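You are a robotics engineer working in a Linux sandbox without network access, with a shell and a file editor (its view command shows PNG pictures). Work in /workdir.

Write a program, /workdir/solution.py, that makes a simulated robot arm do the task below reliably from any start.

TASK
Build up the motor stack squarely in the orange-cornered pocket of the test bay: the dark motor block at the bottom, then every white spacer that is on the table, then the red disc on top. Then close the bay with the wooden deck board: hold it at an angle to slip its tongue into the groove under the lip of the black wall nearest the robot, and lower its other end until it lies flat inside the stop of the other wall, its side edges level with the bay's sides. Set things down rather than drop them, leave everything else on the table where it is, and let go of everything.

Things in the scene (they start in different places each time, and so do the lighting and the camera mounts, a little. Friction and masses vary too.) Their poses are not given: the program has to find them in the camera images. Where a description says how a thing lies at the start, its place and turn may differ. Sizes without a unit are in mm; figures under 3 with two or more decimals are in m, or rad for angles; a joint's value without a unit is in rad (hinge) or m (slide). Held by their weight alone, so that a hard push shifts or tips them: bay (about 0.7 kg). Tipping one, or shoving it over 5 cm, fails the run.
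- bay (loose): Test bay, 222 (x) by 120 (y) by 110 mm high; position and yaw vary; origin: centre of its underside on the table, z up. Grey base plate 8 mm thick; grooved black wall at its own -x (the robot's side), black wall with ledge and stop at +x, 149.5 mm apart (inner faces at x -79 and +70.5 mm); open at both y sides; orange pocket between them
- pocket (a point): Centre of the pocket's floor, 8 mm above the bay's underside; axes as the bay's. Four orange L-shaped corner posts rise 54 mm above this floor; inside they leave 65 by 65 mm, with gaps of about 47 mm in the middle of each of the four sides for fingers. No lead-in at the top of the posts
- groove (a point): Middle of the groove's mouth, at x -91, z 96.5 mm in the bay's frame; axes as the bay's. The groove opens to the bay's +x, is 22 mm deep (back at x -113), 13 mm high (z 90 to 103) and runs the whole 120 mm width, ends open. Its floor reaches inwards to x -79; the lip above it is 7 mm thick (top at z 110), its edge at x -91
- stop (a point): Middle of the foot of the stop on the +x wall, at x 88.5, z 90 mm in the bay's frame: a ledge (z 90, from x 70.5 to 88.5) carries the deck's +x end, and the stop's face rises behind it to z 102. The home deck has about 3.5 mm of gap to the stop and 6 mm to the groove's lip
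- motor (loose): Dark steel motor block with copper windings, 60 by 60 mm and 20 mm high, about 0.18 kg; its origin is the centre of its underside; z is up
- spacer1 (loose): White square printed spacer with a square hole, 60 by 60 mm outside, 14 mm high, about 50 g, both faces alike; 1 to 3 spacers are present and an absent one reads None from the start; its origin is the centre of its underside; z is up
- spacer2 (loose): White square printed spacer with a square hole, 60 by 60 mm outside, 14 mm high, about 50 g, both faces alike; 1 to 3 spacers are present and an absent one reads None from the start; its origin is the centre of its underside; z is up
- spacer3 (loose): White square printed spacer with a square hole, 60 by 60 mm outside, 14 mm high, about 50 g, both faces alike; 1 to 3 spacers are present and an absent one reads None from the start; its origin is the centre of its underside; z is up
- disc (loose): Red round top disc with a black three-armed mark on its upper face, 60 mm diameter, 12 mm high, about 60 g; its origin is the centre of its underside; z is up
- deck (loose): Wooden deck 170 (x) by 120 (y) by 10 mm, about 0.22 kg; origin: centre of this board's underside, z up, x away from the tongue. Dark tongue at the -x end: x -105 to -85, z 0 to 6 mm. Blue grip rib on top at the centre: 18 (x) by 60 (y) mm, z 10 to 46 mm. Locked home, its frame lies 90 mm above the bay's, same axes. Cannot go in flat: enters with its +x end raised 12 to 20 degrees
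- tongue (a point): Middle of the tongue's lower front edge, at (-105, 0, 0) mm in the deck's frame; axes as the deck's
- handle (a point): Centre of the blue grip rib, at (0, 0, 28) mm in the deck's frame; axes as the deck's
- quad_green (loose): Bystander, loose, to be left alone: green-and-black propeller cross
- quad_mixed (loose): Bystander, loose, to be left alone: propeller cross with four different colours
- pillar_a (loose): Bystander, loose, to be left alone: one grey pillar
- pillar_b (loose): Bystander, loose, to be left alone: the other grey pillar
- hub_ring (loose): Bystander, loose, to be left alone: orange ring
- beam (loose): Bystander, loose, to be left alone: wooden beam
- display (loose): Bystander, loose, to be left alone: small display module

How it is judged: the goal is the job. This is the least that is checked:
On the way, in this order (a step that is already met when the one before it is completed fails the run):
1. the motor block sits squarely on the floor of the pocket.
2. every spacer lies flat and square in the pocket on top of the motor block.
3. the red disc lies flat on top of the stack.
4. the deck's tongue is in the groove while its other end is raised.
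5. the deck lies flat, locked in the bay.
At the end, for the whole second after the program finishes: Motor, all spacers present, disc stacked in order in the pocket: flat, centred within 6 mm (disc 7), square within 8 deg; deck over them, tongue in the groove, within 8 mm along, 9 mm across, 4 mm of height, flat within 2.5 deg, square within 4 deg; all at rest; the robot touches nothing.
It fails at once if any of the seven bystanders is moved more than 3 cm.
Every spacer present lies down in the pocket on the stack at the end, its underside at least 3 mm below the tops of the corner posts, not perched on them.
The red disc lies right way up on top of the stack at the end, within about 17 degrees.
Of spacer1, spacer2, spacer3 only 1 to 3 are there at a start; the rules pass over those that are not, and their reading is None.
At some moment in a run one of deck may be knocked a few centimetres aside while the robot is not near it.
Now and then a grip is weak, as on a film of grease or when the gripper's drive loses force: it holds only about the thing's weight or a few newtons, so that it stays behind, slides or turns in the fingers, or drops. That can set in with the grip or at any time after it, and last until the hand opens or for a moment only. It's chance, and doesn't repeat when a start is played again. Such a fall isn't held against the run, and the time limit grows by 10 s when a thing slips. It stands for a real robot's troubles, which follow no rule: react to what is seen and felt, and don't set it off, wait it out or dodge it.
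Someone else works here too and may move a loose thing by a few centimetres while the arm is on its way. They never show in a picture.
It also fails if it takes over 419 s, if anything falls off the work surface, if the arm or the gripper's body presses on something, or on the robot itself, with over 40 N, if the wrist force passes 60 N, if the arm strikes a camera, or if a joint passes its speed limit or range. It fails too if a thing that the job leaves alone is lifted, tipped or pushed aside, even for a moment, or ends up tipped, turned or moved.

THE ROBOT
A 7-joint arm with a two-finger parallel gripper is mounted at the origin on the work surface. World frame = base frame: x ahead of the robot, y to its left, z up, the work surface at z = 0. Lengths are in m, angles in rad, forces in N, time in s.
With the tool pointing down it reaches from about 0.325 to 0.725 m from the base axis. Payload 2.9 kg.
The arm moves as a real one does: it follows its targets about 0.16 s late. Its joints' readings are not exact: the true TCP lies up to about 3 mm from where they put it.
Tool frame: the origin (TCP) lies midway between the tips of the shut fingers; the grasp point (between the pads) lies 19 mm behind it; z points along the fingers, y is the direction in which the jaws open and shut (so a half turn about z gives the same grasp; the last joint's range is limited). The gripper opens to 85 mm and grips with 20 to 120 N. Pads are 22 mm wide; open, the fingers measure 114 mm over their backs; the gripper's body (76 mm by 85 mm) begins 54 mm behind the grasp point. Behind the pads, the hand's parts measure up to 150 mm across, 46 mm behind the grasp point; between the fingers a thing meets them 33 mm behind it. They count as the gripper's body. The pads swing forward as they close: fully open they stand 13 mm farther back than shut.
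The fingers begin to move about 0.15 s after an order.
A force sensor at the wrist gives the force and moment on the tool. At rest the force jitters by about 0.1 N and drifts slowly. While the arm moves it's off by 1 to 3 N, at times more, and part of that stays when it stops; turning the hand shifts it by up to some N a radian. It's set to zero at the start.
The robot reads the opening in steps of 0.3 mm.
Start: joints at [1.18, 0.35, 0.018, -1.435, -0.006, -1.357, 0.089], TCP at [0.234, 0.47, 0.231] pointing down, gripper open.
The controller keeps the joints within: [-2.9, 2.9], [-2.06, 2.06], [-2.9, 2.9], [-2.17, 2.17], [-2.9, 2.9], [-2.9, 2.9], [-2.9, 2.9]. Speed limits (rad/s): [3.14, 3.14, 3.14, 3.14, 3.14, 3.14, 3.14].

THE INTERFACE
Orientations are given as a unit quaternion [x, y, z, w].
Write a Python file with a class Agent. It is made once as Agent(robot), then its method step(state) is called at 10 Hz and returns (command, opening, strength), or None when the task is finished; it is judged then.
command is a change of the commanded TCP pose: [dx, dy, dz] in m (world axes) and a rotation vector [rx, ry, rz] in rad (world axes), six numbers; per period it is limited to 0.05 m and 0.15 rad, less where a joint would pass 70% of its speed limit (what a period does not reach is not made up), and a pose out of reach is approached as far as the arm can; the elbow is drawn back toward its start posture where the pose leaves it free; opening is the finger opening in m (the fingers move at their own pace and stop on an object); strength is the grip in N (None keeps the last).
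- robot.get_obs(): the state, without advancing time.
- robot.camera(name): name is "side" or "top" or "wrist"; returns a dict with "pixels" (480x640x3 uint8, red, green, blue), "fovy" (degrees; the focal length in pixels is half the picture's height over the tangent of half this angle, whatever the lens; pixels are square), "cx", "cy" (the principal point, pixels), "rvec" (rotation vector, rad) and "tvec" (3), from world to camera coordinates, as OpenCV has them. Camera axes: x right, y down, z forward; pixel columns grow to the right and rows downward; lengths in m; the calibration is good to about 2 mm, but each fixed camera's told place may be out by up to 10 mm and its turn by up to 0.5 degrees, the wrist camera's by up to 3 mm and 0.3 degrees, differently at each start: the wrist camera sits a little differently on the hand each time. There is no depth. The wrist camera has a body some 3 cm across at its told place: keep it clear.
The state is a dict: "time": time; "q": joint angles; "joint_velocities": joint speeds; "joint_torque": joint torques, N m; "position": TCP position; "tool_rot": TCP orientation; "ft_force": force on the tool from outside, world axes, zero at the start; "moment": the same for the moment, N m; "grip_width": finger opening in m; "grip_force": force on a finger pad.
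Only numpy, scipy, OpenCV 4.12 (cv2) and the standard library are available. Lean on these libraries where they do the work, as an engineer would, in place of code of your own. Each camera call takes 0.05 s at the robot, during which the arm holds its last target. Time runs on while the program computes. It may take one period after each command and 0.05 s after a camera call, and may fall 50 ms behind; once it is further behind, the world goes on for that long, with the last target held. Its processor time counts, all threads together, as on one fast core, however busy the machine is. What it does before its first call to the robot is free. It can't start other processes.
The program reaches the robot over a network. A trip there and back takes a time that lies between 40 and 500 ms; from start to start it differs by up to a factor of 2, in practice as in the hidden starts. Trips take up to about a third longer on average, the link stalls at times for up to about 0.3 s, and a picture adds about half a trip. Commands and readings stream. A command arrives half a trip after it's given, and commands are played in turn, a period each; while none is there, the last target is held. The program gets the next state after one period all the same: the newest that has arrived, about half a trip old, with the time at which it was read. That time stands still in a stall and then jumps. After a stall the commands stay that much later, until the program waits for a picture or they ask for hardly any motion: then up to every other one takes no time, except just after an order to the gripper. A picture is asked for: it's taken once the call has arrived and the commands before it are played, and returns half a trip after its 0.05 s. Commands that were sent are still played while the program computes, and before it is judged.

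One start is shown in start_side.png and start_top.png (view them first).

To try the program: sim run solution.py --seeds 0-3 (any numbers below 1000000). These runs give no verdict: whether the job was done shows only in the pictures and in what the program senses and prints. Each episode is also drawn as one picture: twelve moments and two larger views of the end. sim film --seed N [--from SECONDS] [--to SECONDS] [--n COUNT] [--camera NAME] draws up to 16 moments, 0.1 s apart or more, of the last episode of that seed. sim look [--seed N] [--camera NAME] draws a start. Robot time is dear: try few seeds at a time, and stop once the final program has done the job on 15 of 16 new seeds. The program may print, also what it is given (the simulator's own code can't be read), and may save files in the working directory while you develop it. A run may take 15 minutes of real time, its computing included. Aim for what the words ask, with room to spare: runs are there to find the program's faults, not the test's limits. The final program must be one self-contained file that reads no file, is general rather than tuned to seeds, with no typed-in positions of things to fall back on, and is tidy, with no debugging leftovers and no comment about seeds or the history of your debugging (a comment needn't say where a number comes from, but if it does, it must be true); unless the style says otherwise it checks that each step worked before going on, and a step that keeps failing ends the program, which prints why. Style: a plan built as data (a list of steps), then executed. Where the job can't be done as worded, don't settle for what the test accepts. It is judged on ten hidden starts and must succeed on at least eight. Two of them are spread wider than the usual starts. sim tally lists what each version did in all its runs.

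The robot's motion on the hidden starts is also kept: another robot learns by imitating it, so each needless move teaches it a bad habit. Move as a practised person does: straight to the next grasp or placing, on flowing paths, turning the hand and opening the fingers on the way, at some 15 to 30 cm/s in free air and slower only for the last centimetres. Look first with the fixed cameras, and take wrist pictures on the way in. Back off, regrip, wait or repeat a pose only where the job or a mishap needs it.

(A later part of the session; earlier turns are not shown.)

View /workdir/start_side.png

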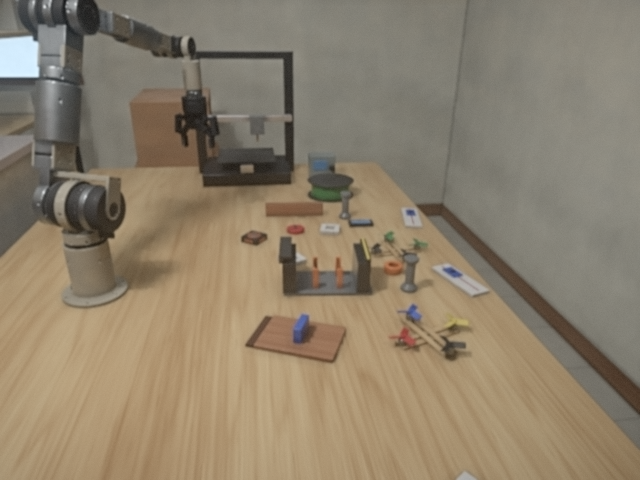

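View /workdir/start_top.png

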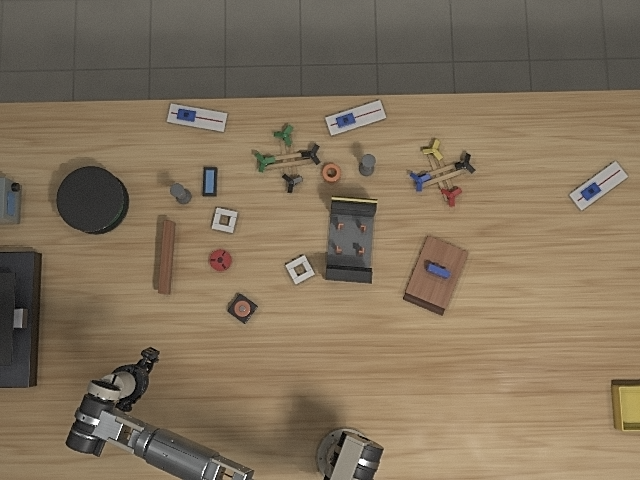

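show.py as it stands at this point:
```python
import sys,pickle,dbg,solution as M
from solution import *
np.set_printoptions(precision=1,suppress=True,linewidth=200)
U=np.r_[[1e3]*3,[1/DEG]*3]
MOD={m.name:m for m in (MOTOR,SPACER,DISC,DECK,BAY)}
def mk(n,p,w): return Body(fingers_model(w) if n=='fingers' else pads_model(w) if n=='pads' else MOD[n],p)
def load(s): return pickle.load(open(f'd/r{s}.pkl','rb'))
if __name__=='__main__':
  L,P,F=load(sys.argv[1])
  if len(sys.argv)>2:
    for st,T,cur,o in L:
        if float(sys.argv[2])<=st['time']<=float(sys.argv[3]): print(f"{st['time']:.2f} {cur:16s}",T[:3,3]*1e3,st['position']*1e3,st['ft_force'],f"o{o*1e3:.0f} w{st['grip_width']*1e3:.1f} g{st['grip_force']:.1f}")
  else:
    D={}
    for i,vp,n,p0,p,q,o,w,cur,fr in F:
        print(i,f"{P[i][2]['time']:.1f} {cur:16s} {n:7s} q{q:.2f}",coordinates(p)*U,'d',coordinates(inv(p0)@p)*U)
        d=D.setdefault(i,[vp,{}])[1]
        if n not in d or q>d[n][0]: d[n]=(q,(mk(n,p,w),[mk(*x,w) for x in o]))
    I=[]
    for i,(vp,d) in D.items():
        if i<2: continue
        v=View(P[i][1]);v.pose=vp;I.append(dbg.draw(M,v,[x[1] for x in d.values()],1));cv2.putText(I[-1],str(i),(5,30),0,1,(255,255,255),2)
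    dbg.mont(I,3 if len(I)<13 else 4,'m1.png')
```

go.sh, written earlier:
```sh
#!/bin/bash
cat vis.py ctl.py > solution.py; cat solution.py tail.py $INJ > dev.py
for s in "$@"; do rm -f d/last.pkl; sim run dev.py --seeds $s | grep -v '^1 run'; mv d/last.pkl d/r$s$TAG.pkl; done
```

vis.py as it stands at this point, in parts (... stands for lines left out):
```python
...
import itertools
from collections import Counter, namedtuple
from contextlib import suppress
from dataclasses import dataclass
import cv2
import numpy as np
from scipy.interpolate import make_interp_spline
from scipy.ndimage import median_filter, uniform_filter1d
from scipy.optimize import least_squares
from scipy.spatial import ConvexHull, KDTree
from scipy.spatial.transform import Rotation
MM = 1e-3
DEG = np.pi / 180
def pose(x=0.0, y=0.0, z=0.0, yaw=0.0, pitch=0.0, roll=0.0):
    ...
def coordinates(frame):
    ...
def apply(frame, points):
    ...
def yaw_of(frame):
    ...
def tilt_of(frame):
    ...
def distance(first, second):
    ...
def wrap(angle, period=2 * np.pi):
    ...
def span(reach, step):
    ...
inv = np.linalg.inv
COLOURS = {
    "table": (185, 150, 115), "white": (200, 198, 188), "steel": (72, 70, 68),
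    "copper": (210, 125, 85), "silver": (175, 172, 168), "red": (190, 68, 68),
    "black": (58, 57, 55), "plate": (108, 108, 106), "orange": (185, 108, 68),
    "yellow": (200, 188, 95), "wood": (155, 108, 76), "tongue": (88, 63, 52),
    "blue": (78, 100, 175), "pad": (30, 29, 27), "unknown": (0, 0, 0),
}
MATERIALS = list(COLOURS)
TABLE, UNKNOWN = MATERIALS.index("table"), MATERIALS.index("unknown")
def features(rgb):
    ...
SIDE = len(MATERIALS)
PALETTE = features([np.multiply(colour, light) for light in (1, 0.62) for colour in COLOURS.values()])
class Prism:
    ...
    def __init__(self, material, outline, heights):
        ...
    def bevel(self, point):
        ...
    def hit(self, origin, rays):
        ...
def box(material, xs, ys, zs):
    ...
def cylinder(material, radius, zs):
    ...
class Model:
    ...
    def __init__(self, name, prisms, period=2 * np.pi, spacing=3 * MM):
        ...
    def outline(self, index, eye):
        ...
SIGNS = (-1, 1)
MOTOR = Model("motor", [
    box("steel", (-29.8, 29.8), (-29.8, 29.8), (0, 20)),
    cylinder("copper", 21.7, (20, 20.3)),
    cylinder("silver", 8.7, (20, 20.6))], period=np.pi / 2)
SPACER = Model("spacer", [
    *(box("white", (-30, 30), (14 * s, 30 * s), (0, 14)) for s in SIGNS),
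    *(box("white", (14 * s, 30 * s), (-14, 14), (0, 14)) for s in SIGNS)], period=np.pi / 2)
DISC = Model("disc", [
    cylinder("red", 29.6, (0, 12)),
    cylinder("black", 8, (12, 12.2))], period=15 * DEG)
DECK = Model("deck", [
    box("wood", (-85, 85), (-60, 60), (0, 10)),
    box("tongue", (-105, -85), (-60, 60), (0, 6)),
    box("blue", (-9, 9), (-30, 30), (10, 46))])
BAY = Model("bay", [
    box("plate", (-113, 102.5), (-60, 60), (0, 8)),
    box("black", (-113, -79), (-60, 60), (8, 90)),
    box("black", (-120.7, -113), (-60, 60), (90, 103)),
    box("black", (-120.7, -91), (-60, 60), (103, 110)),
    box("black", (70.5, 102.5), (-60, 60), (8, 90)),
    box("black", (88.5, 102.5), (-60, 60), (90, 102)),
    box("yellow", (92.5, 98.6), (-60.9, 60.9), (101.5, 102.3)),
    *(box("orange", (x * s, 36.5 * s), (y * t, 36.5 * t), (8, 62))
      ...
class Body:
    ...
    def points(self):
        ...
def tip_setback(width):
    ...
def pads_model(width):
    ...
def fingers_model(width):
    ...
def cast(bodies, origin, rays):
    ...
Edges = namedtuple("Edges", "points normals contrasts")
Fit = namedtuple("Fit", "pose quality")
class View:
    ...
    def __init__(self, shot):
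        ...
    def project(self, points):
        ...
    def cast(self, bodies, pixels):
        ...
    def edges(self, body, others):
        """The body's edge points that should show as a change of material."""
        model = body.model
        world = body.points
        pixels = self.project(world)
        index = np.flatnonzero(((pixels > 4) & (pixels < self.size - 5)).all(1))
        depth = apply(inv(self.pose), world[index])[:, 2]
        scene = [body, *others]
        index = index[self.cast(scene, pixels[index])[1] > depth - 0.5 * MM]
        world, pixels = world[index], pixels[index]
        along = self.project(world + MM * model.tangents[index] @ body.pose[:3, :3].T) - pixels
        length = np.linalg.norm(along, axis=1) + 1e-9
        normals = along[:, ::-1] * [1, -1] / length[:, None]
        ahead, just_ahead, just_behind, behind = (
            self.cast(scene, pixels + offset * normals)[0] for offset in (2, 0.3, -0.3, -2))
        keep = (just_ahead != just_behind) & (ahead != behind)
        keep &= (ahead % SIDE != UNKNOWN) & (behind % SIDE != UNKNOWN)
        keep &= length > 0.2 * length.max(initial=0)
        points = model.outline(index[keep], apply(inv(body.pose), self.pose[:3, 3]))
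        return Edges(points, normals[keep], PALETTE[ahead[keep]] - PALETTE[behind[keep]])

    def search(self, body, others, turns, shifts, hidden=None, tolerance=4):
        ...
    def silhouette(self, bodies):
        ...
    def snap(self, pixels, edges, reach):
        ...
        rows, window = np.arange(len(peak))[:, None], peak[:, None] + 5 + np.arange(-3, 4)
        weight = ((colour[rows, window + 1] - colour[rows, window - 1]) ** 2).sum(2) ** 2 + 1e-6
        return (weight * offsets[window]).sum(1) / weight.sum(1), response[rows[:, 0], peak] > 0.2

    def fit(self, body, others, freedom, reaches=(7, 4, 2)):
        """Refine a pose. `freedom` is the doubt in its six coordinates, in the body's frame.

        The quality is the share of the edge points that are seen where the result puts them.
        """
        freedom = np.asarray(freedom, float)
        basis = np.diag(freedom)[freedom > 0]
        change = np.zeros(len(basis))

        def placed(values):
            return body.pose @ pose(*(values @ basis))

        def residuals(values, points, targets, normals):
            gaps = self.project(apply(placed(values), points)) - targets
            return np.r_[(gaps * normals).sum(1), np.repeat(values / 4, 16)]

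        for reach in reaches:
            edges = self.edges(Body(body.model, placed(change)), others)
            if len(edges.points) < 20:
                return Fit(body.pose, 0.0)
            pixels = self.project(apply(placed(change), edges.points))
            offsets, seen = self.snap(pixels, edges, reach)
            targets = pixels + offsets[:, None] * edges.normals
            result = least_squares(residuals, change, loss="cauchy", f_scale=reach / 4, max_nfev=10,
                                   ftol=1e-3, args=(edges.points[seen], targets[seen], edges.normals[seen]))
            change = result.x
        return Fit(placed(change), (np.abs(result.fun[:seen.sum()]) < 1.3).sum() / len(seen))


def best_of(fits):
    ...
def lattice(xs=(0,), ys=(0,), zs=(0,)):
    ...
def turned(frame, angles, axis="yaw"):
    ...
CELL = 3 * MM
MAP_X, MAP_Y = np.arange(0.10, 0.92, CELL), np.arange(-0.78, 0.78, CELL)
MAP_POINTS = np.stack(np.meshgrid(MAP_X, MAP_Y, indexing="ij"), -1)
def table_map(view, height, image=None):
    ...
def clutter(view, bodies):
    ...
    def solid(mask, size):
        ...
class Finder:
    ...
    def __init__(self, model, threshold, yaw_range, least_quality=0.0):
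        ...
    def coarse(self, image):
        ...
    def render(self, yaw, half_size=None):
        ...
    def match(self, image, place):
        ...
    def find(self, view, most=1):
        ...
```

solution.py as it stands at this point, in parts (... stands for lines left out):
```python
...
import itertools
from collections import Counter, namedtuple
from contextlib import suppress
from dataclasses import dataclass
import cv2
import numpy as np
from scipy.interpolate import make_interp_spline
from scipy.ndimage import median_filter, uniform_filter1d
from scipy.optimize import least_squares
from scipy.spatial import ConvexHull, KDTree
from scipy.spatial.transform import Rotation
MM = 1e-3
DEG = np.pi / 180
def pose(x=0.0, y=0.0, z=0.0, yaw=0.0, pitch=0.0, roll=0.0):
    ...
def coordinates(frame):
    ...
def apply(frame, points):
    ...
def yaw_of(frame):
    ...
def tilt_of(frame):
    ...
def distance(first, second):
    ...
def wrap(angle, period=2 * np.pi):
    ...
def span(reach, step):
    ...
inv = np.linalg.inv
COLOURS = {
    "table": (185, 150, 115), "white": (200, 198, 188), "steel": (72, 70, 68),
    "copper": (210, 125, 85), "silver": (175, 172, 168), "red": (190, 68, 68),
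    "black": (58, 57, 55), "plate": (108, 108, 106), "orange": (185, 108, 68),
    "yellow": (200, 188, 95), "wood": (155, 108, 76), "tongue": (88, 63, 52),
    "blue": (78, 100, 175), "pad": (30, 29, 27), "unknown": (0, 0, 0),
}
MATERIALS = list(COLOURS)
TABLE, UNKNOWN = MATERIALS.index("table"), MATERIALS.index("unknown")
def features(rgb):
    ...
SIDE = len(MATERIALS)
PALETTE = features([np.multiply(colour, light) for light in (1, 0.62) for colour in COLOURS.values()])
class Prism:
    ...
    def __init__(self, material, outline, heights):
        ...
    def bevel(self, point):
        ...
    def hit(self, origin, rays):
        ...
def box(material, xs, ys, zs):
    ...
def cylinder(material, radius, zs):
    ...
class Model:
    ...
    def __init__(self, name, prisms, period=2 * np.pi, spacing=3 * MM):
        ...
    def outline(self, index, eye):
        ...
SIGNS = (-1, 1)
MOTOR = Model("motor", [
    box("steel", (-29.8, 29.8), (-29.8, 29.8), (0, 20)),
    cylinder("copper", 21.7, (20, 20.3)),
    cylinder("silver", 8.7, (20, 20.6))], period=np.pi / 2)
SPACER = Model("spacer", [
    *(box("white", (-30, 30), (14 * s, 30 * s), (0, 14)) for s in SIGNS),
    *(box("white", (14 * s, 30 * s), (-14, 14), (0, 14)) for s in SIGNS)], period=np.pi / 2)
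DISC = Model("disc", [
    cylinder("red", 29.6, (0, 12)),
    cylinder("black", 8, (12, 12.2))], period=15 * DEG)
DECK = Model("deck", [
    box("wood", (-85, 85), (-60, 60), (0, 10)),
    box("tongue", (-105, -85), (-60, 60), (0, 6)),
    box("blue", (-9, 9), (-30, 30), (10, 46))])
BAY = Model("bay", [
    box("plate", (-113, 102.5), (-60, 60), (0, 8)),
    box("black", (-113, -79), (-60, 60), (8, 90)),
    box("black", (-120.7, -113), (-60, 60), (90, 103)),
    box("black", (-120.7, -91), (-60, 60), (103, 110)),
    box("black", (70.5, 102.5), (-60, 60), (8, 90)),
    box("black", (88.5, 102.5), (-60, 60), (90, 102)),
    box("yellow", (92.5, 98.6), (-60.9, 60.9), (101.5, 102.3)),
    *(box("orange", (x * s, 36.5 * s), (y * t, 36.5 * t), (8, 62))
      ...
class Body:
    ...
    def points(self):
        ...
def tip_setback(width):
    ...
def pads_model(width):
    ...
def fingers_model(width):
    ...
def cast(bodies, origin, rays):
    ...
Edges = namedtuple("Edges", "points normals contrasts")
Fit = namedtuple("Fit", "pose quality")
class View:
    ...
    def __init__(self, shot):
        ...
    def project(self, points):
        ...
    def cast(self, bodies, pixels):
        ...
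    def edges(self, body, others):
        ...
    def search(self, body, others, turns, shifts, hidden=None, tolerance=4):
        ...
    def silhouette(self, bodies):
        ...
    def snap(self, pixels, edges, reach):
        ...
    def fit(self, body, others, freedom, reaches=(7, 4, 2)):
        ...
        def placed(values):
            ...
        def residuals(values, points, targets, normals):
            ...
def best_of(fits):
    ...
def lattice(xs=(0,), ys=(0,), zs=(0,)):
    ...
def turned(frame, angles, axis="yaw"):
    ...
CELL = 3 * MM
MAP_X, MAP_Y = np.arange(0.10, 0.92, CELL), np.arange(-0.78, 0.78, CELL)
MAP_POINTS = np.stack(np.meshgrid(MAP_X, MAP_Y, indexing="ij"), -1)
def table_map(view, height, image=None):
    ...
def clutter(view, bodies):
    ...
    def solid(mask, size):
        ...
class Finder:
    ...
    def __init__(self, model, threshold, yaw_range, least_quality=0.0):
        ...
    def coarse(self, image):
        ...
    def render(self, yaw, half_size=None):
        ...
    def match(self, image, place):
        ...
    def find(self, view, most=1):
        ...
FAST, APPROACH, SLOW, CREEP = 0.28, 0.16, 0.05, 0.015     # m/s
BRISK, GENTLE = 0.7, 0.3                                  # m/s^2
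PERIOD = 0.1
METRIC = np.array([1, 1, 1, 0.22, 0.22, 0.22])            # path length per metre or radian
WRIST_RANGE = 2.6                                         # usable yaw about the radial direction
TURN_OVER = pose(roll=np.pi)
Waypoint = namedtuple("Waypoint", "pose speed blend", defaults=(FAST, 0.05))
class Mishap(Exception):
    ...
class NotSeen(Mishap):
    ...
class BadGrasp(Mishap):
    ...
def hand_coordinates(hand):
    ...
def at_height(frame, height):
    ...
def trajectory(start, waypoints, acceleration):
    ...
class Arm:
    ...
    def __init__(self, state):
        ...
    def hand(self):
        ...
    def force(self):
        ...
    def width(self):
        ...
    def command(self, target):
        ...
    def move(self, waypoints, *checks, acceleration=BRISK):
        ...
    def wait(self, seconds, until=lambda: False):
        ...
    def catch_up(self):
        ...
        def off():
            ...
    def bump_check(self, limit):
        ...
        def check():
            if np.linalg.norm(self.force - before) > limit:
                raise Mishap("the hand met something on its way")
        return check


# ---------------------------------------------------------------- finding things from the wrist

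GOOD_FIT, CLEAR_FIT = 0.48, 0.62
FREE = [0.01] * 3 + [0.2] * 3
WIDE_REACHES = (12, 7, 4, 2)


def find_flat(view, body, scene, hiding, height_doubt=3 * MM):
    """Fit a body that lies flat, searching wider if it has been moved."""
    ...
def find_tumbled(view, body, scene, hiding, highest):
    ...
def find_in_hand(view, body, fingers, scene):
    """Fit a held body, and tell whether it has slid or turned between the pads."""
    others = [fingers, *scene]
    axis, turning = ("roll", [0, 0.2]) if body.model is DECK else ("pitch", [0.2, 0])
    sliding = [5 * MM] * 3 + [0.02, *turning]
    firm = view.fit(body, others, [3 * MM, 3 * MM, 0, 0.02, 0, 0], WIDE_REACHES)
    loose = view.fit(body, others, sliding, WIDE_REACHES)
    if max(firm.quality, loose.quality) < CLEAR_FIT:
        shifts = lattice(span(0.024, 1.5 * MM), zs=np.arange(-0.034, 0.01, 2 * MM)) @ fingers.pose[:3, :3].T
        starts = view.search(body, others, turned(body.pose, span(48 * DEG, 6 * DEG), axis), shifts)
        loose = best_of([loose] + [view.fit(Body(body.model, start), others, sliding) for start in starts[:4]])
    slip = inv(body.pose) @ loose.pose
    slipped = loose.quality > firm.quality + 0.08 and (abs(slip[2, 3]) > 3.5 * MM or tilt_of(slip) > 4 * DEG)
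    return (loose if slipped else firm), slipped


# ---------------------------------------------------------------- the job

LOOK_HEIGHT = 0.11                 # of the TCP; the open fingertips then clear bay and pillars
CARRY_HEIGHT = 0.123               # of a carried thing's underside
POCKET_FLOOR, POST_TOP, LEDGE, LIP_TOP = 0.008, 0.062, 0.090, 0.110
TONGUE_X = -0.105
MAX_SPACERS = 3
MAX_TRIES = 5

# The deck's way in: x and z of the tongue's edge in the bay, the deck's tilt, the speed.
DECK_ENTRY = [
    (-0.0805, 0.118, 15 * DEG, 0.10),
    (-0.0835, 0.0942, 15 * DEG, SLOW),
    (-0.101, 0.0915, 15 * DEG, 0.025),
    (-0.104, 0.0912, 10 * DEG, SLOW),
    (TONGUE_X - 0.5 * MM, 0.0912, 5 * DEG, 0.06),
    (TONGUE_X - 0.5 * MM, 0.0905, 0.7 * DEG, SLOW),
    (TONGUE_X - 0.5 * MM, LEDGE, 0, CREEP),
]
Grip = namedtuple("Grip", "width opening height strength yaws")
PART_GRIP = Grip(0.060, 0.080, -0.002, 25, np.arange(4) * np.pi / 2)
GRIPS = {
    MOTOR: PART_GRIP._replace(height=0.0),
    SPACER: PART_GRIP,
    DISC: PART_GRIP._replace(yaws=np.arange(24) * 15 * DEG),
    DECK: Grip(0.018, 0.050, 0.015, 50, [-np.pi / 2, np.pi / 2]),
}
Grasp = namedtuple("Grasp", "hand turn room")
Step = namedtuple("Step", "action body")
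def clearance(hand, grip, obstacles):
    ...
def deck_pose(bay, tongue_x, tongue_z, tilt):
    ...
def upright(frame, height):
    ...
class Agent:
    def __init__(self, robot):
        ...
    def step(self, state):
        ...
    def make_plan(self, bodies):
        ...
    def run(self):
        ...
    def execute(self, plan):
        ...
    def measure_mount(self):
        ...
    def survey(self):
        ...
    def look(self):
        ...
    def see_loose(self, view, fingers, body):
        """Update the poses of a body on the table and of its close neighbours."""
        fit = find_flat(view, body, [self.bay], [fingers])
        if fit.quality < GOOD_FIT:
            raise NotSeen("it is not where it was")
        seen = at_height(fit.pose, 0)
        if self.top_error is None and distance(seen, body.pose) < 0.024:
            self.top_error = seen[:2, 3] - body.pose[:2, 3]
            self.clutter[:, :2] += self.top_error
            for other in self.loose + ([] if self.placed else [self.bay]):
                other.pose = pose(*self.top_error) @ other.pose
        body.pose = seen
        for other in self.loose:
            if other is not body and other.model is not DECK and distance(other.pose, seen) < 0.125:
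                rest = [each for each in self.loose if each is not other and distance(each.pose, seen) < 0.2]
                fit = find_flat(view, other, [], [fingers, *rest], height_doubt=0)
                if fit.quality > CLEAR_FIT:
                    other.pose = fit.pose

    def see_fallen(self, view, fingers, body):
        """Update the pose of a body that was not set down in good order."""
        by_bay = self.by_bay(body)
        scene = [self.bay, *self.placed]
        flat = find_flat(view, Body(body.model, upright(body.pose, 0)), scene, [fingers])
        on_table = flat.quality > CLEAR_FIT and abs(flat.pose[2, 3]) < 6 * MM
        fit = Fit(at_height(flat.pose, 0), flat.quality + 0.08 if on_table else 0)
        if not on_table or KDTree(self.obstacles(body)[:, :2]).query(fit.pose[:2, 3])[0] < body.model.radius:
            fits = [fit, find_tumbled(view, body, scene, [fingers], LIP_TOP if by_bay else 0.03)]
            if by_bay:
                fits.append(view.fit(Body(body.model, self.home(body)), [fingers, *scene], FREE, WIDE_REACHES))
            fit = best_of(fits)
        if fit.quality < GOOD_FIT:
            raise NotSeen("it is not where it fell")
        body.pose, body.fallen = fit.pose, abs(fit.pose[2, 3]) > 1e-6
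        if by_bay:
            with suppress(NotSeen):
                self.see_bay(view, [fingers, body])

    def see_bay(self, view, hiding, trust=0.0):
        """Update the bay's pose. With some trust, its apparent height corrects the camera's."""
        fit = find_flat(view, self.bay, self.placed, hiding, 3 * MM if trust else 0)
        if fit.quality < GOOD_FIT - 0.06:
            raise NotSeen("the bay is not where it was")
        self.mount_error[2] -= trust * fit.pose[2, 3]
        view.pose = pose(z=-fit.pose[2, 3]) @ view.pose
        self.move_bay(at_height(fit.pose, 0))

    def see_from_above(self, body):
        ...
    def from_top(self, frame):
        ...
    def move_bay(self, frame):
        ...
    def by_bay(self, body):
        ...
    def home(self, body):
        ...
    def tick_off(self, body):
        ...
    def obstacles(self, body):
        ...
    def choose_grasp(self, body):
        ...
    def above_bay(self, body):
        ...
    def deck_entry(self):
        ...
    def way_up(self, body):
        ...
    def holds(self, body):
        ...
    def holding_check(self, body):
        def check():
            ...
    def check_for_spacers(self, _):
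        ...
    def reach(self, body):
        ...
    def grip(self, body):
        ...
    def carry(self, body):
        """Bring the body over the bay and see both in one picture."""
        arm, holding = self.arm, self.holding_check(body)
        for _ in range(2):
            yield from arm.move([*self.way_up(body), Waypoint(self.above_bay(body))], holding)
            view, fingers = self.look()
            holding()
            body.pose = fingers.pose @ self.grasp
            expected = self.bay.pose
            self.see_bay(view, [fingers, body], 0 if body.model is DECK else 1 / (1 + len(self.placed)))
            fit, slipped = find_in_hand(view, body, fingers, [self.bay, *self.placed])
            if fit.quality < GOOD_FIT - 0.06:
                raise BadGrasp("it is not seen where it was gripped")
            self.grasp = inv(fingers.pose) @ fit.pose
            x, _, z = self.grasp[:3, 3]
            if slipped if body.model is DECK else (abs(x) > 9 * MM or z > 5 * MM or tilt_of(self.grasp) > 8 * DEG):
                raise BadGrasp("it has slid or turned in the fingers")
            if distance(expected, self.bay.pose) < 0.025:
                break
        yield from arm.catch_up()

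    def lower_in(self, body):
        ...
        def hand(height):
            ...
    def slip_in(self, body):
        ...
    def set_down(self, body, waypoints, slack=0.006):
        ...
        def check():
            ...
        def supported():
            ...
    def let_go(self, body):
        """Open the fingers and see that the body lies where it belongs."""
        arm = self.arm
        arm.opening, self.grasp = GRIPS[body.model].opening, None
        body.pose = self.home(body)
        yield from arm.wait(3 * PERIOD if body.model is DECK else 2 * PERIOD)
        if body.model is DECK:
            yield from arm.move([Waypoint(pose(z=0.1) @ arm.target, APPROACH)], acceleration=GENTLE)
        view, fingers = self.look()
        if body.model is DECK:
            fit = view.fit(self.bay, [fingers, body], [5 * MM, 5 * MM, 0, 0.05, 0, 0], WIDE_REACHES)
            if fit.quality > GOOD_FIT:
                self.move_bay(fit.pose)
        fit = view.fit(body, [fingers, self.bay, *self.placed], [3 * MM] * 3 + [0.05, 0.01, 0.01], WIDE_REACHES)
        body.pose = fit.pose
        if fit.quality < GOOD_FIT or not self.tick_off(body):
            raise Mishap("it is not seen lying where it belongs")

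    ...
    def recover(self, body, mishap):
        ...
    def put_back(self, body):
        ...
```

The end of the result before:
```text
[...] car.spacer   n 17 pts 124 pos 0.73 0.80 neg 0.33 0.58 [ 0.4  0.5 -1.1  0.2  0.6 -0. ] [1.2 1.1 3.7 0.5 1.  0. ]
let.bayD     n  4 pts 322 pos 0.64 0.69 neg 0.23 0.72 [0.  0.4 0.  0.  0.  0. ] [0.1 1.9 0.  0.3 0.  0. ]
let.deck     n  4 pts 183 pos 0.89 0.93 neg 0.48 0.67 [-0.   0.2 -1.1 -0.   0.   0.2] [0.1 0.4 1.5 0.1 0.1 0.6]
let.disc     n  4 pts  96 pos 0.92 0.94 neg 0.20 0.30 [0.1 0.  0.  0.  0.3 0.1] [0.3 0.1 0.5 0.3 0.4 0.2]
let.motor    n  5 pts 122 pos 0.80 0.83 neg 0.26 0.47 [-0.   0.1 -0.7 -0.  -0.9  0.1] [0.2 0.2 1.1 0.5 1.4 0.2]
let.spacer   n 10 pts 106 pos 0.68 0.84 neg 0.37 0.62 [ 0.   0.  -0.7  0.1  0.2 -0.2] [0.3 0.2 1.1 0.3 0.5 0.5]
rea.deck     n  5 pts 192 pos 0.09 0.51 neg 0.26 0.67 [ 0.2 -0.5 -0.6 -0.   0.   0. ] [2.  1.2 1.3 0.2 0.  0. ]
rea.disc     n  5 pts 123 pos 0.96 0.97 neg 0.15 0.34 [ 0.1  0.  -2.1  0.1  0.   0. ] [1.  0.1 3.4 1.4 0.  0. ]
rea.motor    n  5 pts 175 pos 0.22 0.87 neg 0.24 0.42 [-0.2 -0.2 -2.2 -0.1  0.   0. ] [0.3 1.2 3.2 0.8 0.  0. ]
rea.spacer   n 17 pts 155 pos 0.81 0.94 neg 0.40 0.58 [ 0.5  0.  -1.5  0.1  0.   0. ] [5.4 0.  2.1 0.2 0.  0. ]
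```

```bash
cd /workdir; cat > ed.py <<'E'
def ed(f,*pairs):
    s=open(f).read()
    for a,b in pairs:
        assert a in s,a
        s=s.replace(a,b)
    open(f,'w').write(s)
E
python3 - <<'E'
from ed import ed
ed('vis.py',('.sum() / len(seen))','.sum() / max(len(seen), 95))'),("where the result puts them.\n","where the result puts them;\n        a pose that shows few points cannot score high.\n"),("as a change of material","as a change of surface"))
ed('ctl.py',('GOOD_FIT, CLEAR_FIT = 0.48, 0.62','FAIR_FIT, GOOD_FIT, CLEAR_FIT = 0.55, 0.66, 0.78'),
('GOOD_FIT - 0.06','FAIR_FIT'),('if max(firm.quality, loose.quality) < CLEAR_FIT','if max(firm.quality, loose.quality) < GOOD_FIT'),
('''            if fit.quality > GOOD_FIT:
                self.move_bay''','''            if fit.quality > FAIR_FIT:
                self.move_bay'''),('if fit.quality < GOOD_FIT or not','if fit.quality < FAIR_FIT or not'),
('''        if fit.quality < GOOD_FIT:
            raise NotSeen("it is not where it fell")''','''        if fit.quality < FAIR_FIT + 0.05:
            raise NotSeen("it is not where it fell")'''),
('flat.quality > CLEAR_FIT','flat.quality > GOOD_FIT'),
('(-0.0835, 0.0942, 15 * DEG, SLOW)','(-0.0835, 0.0952, 15 * DEG, 0.035)'),('(-0.101, 0.0915, 15 * DEG, 0.025)','(-0.101, 0.0917, 15 * DEG, 0.022)'),('(-0.104, 0.0912, 10 * DEG, SLOW)','(-0.104, 0.091, 10 * DEG, 0.04)'))
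E
cat > inj.py <<'E'
_todo=eval(open('/workdir/inj.txt').read()); _n=[0]
def _inject(s,st,c):
    p=s.arm.target; d=distance(p,s.bay.pose) if s.bay else 9; z=p[2,3]
    for t in list(_todo):
        if s.cur==t[0] and _n[0]<=0 and eval(t[1]): _todo.remove(t); _n[0]=3; print('DROP',t,round(st['time'],1)); break
    if _n[0]>0:
        _n[0]-=1; return c[0],(.021 if 'deck' in s.cur else .0625),c[2]
    return c
E
echo "[('carry:motor','d<.15'),('carry:spacer','d<.003'),('carry:spacer','len(s.placed)==2 and d<.08'),('carry:disc','d<.05'),('carry:deck','d<.06')]" > inj.txt
INJ=inj.py TAG=i ./go.sh 4 | cut -c1-200; python3 show.py 4i > o.txt; tail -3 o.txt
```

View /workdir/m1.png

```text
seed 4: ran (100.36 s, 25.2 s of it while the program computed)
  peaks (forces smoothed over 0.04 s; joint_speed as a share of its limit): {'wrist_N': 23.38, 'joint_speed': 0.23}
  printed:
    DROP ('carry:motor', 'd<.15') 7.7
    Mishap at 9.2 s in carry (motor): it slipped out of the fingers
    DROP ('carry:spacer', 'd<.003') 33.8
    Mishap at 37.0 s in lower_in (spacer): it slipped out of the fingers
    DROP ('carry:spacer', 'len(s.placed)==2 and d<.08') 53.2
    Mishap at 54.3 s in carry (spacer): it slipped out of the fingers
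    DROP ('carry:disc', 'd<.05') 71.6
    Mishap at 72.6 s in carry (disc): it slipped out of the fingers
    Mishap at 74.3 s in reach (disc): it is not where it fell
    Mishap at 81.8 s in reach (disc): it is not where it fell
    Mishap at 89.2 s in reach (disc): it is not where it fell
    Mishap at 97.1 s in reach (disc): it is not where it fell
    Stopped: 5 tries failed, the last in reach (disc): it is not where it fell
seed 4 drawn, picture: /workdir/pics/film_12_4.png
24 97.1 reach:disc       disc    q0.19 [576.9  61.2  64.9 -11.5   2.8  32.7] d [ 5.2  5.2 18.9  0.1  8.1 16.5]
24 97.1 reach:disc       disc    q0.13 [565.9  49.9   6.2 -10.7   3.3 -32.6] d [ 4.1 -6.5 -2.   1.  -8.2  0.5]
24 97.1 reach:disc       disc    q0.22 [549.6   8.1  58.6 -15.1  -5.3  -0.1] d [ 0.3  1.6  2.6 -5.  -5.3 -0.1]
```

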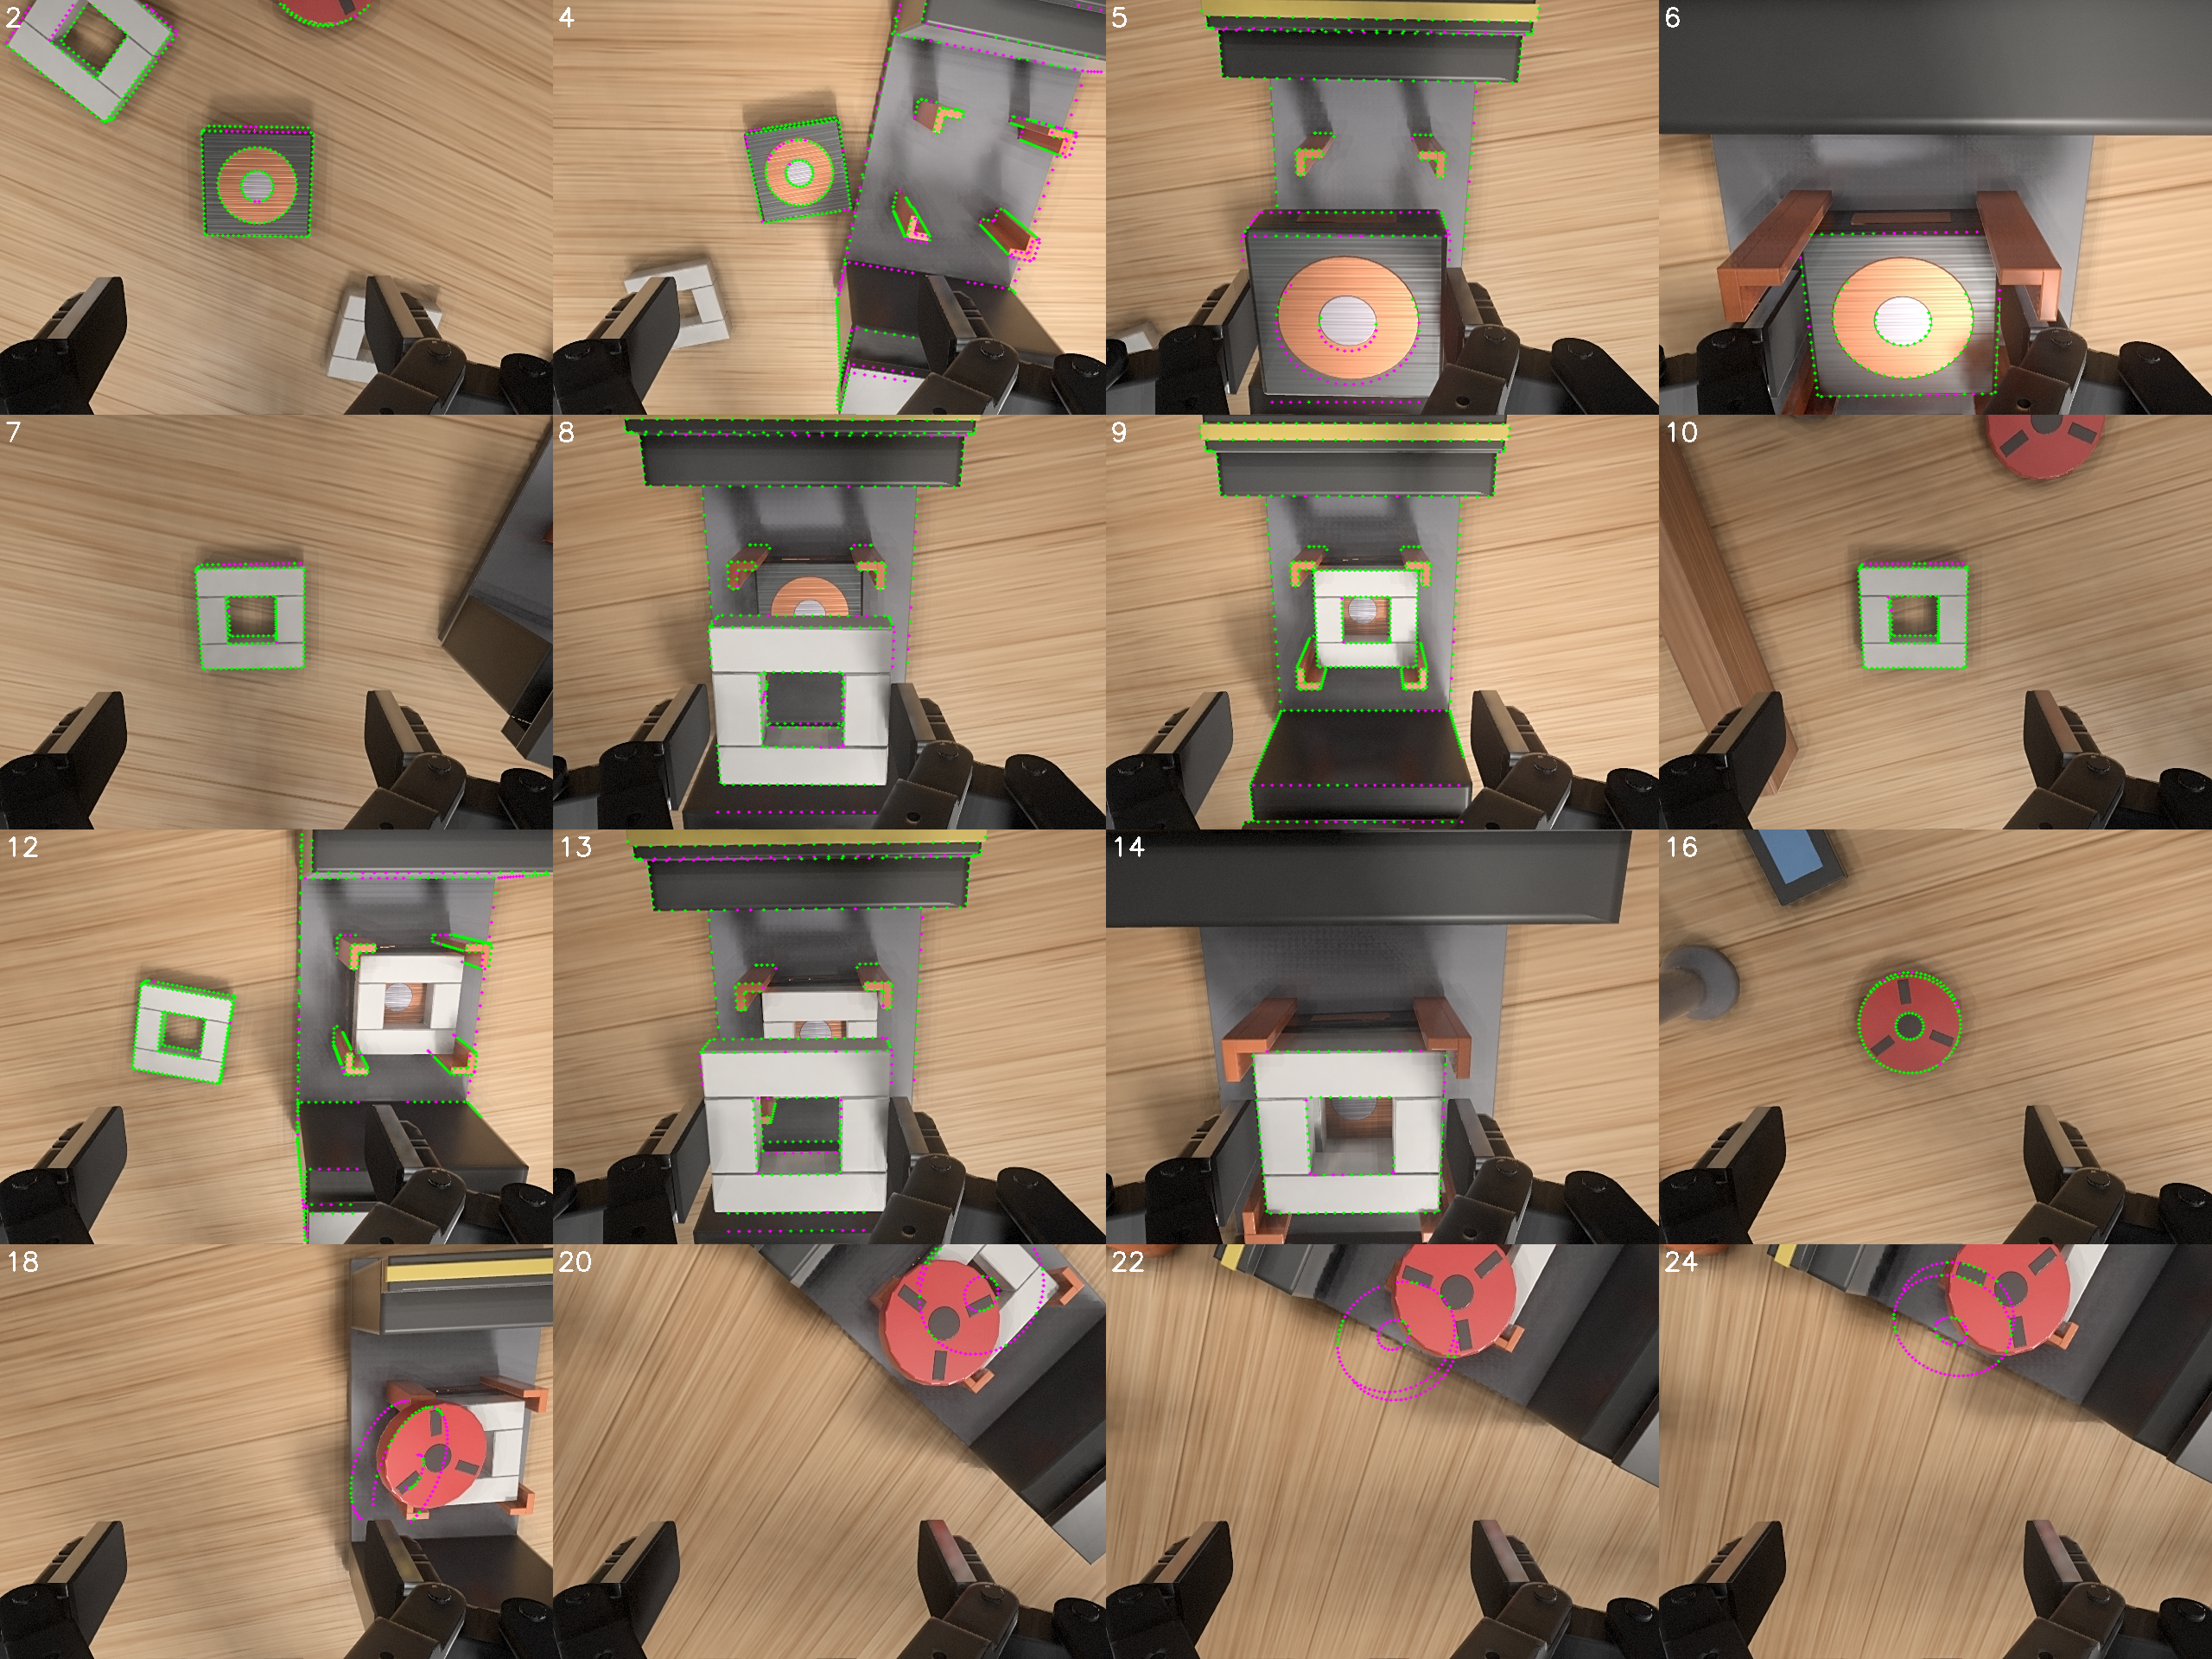

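```bash
cd /workdir; grep -E "^(5|6|8) " o.txt; grep -E "^4 " o.txt | sort -k5 | tail -5; python3 show.py 4i 16 24 | cut -c1-130 | awk 'NR%2==0'
```

```text
5 23.9 carry:motor      bay     q0.87 [549.1   6.8  -3.1 -10.1   0.    0. ] d [ 1.  -0.7 -3.1 -0.3  0.   0. ]
5 23.9 carry:motor      bay     q0.42 [551.    7.7  -2.3 -12.4   0.    0. ] d [-0.3  0.1 -2.3  2.4  0.   0. ]
5 23.9 carry:motor      motor   q0.34 [546.9  13.7 127.3 -11.1  -0.2   0.2] d [-3.1  2.6  0.  -2.   0.   0. ]
5 23.9 carry:motor      motor   q0.78 [551.6  10.7 136.1  -9.1  -2.4   0.2] d [ 2.1  0.4  8.8  0.  -2.2 -0. ]
6 27.6 let_go:motor     motor   q0.86 [549.2   5.7   6.5  -9.2  -0.3   0.3] d [ 0.3 -1.1 -1.5  0.9 -0.3  0.3]
8 34.9 carry:spacer     bay     q0.78 [549.2   6.6  -0.  -10.1   0.    0. ] d [ 0.1 -0.1 -0.   0.   0.   0. ]
8 34.9 carry:spacer     bay     q0.43 [551.5   7.9   3.2 -12.4   0.    0. ] d [-0.9  1.   3.2  2.7  0.   0. ]
8 34.9 carry:spacer     bay     q0.78 [549.2   6.6  -0.  -10.1   0.    0. ] d [ 0.1 -0.1 -0.   0.   0.   0. ]
8 34.9 carry:spacer     bay     q0.21 [614.4  -6.9  -2.8 -13.4   0.    0. ] d [-1.1  1.1 -2.8  1.7  0.   0. ]
8 34.9 carry:spacer     spacer  q0.37 [549.2   4.6 123.7 -10.    0.1  -0.1] d [ 2.9 -1.9  0.  -0.1  0.   0. ]
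8 34.9 carry:spacer     spacer  q0.45 [542.    6.5 120.4  -9.9  18.6  -0.1] d [-4.5 -1.2 -3.3  0.  18.5 -0. ]
8 34.9 carry:spacer     spacer  q0.87 [547.1   5.9 117.3 -10.1   0.4  -0.1] d [ 0.6 -1.   1.6 -0.2  0.4  0. ]
8 34.9 carry:spacer     spacer  q0.87 [547.1   5.9 117.3 -10.1   0.5  -0.2] d [ 3.  -1.   5.9 -0.2 -5.6  0. ]
8 34.9 carry:spacer     spacer  q0.86 [547.1   5.9 117.3 -10.1   0.5  -0.2] d [  5.7  -1.   21.8  -0.2 -23.6  -0. ]
8 34.9 carry:spacer     spacer  q0.47 [539.4   7.1 116.1 -10.1  24.3  -0.2] d [ 0.1 -1.1  0.5 -0.1 -5.7  0. ]
4 10.8 reach:motor      motor   q0.88 [541.7 113.  -11.1   9.9   3.    4.3] d [-10.   -4.9 -13.7  -2.8  13.7  -9.1]
4 10.8 reach:motor      motor   q0.88 [541.9 112.8 -11.    9.6   2.4   3.8] d [ -6.5   2.2 -16.    8.9   2.4   3.8]
4 10.8 reach:motor      motor   q0.89 [541.8 112.5 -10.9   9.9   3.1   2.8] d [  2.6  10.3 -13.7  -1.4  -7.8  15.9]
4 10.8 reach:motor      motor   q0.89 [542.4 112.4 -10.1   8.9   1.2   3.2] d [ -9.7   3.6 -12.6  -1.4  18.    5.9]
4 10.8 reach:motor      motor   q0.89 [542.4 112.5 -10.1   8.8   1.3   3.4] d [ -5.6   2.8 -15.1  -1.9   1.3   3.4]
18.67 reach:motor      [534.8 106.1 139.3] [533.6 104.9 150.3] [0.1 0.6 0.2] o67 w79.9 g0.0
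18.87 reach:motor      [537.9 106.9 114.7] [533.7 104.8 150.3] [0.1 0.2 0.3] o67 w79.9 g0.0
19.03 reach:motor      [541.4 107.8  85.7] [532.9 104.7 149.2] [-0.2  0.3  0.3] o67 w67.4 g0.0
19.24 reach:motor      [543.4 108.7  61.3] [535.7 104.3 141.2] [-0.5  0.5  0.5] o67 w67.1 g0.0
19.47 reach:motor      [543.9 109.5  44. ] [538.8 105.6 112.9] [-0.2  0.3 -0.1] o67 w67.1 g0.0
19.66 reach:motor      [543.7 110.2  31.9] [541.7 106.5  85.6] [-0.   0.1  0.1] o67 w67.1 g0.0
19.87 reach:motor      [543.4 110.7  21.9] [543.7 106.8  61. ] [ 0.2 -0.   0.1] o67 w67.1 g0.0
20.05 reach:motor      [543.1 111.2  12.2] [544.5 106.2  45.3] [ 0.6 -0.1 -0. ] o67 w67.1 g0.0
20.27 reach:motor      [542.8 111.7   4.4] [544.4 106.5  31.9] [0.2 0.3 0.2] o67 w67.1 g0.0
20.44 reach:motor      [542.7 112.   -0.6] [544.1 108.1  24.9] [0.6 0.5 0.1] o67 w67.1 g0.0
20.65 reach:motor      [542.6 112.1  -3.9] [543.4 110.   15. ] [-0.1  0.4  0.2] o67 w67.1 g0.0
20.83 reach:motor      [542.5 112.3  -6.8] [543.1 110.8   7.4] [-0.   0.2  0.2] o67 w67.1 g0.0
21.02 reach:motor      [542.4 112.4  -8.1] [542.9 111.2   1.7] [-0.6  0.4  0.1] o67 w67.1 g0.0
21.26 grip:motor       [542.4 112.4  -8.1] [542.7 111.5  -2.9] [-0.2  0.4  0.2] o0 w67.1 g0.0
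21.47 grip:motor       [542.4 112.4  -8.1] [542.9 111.6  -5.2] [0.  0.4 6.3] o0 w67.1 g3.0
21.67 grip:motor       [542.4 112.4  -8.1] [543.  111.7  -5.7] [-1.2  0.6 11.6] o0 w67.1 g5.7
21.86 carry:motor      [542.4 112.4  -2.7] [543.8 108.3  -4.9] [-4.7  0.5 22.2] o0 w60.0 g33.7
22.06 carry:motor      [542.4 112.4  23.1] [543.8 108.3  -4.8] [-3.8 -0.1 21.5] o0 w60.0 g33.4
22.27 carry:motor      [542.4 112.2  70.4] [543.8 108.2  -4.8] [-3.9 -0.1 21.4] o0 w60.0 g33.4
22.48 carry:motor      [543.  103.1 117.7] [542.7 108.5  -4.3] [ 0.3 -1.5  5.8] o0 w59.7 g28.3
22.65 carry:motor      [545.   70.9 136.2] [535.7 113.7  10.3] [-0.7  0.2 -3. ] o0 w59.7 g27.5
22.86 carry:motor      [547.4  32.8 132.5] [538.7 115.9  54.6] [-0.9 -0.1 -2.3] o0 w59.7 g27.5
23.07 carry:motor      [548.7  11.8 129.1] [539.5 112.9 102.2] [-0.5  2.3 -2.2] o0 w59.7 g27.5
23.26 carry:motor      [548.9   7.5 128.3] [543.   83.4 127.3] [ 0.2  0.9 -1.1] o0 w59.7 g27.5
```

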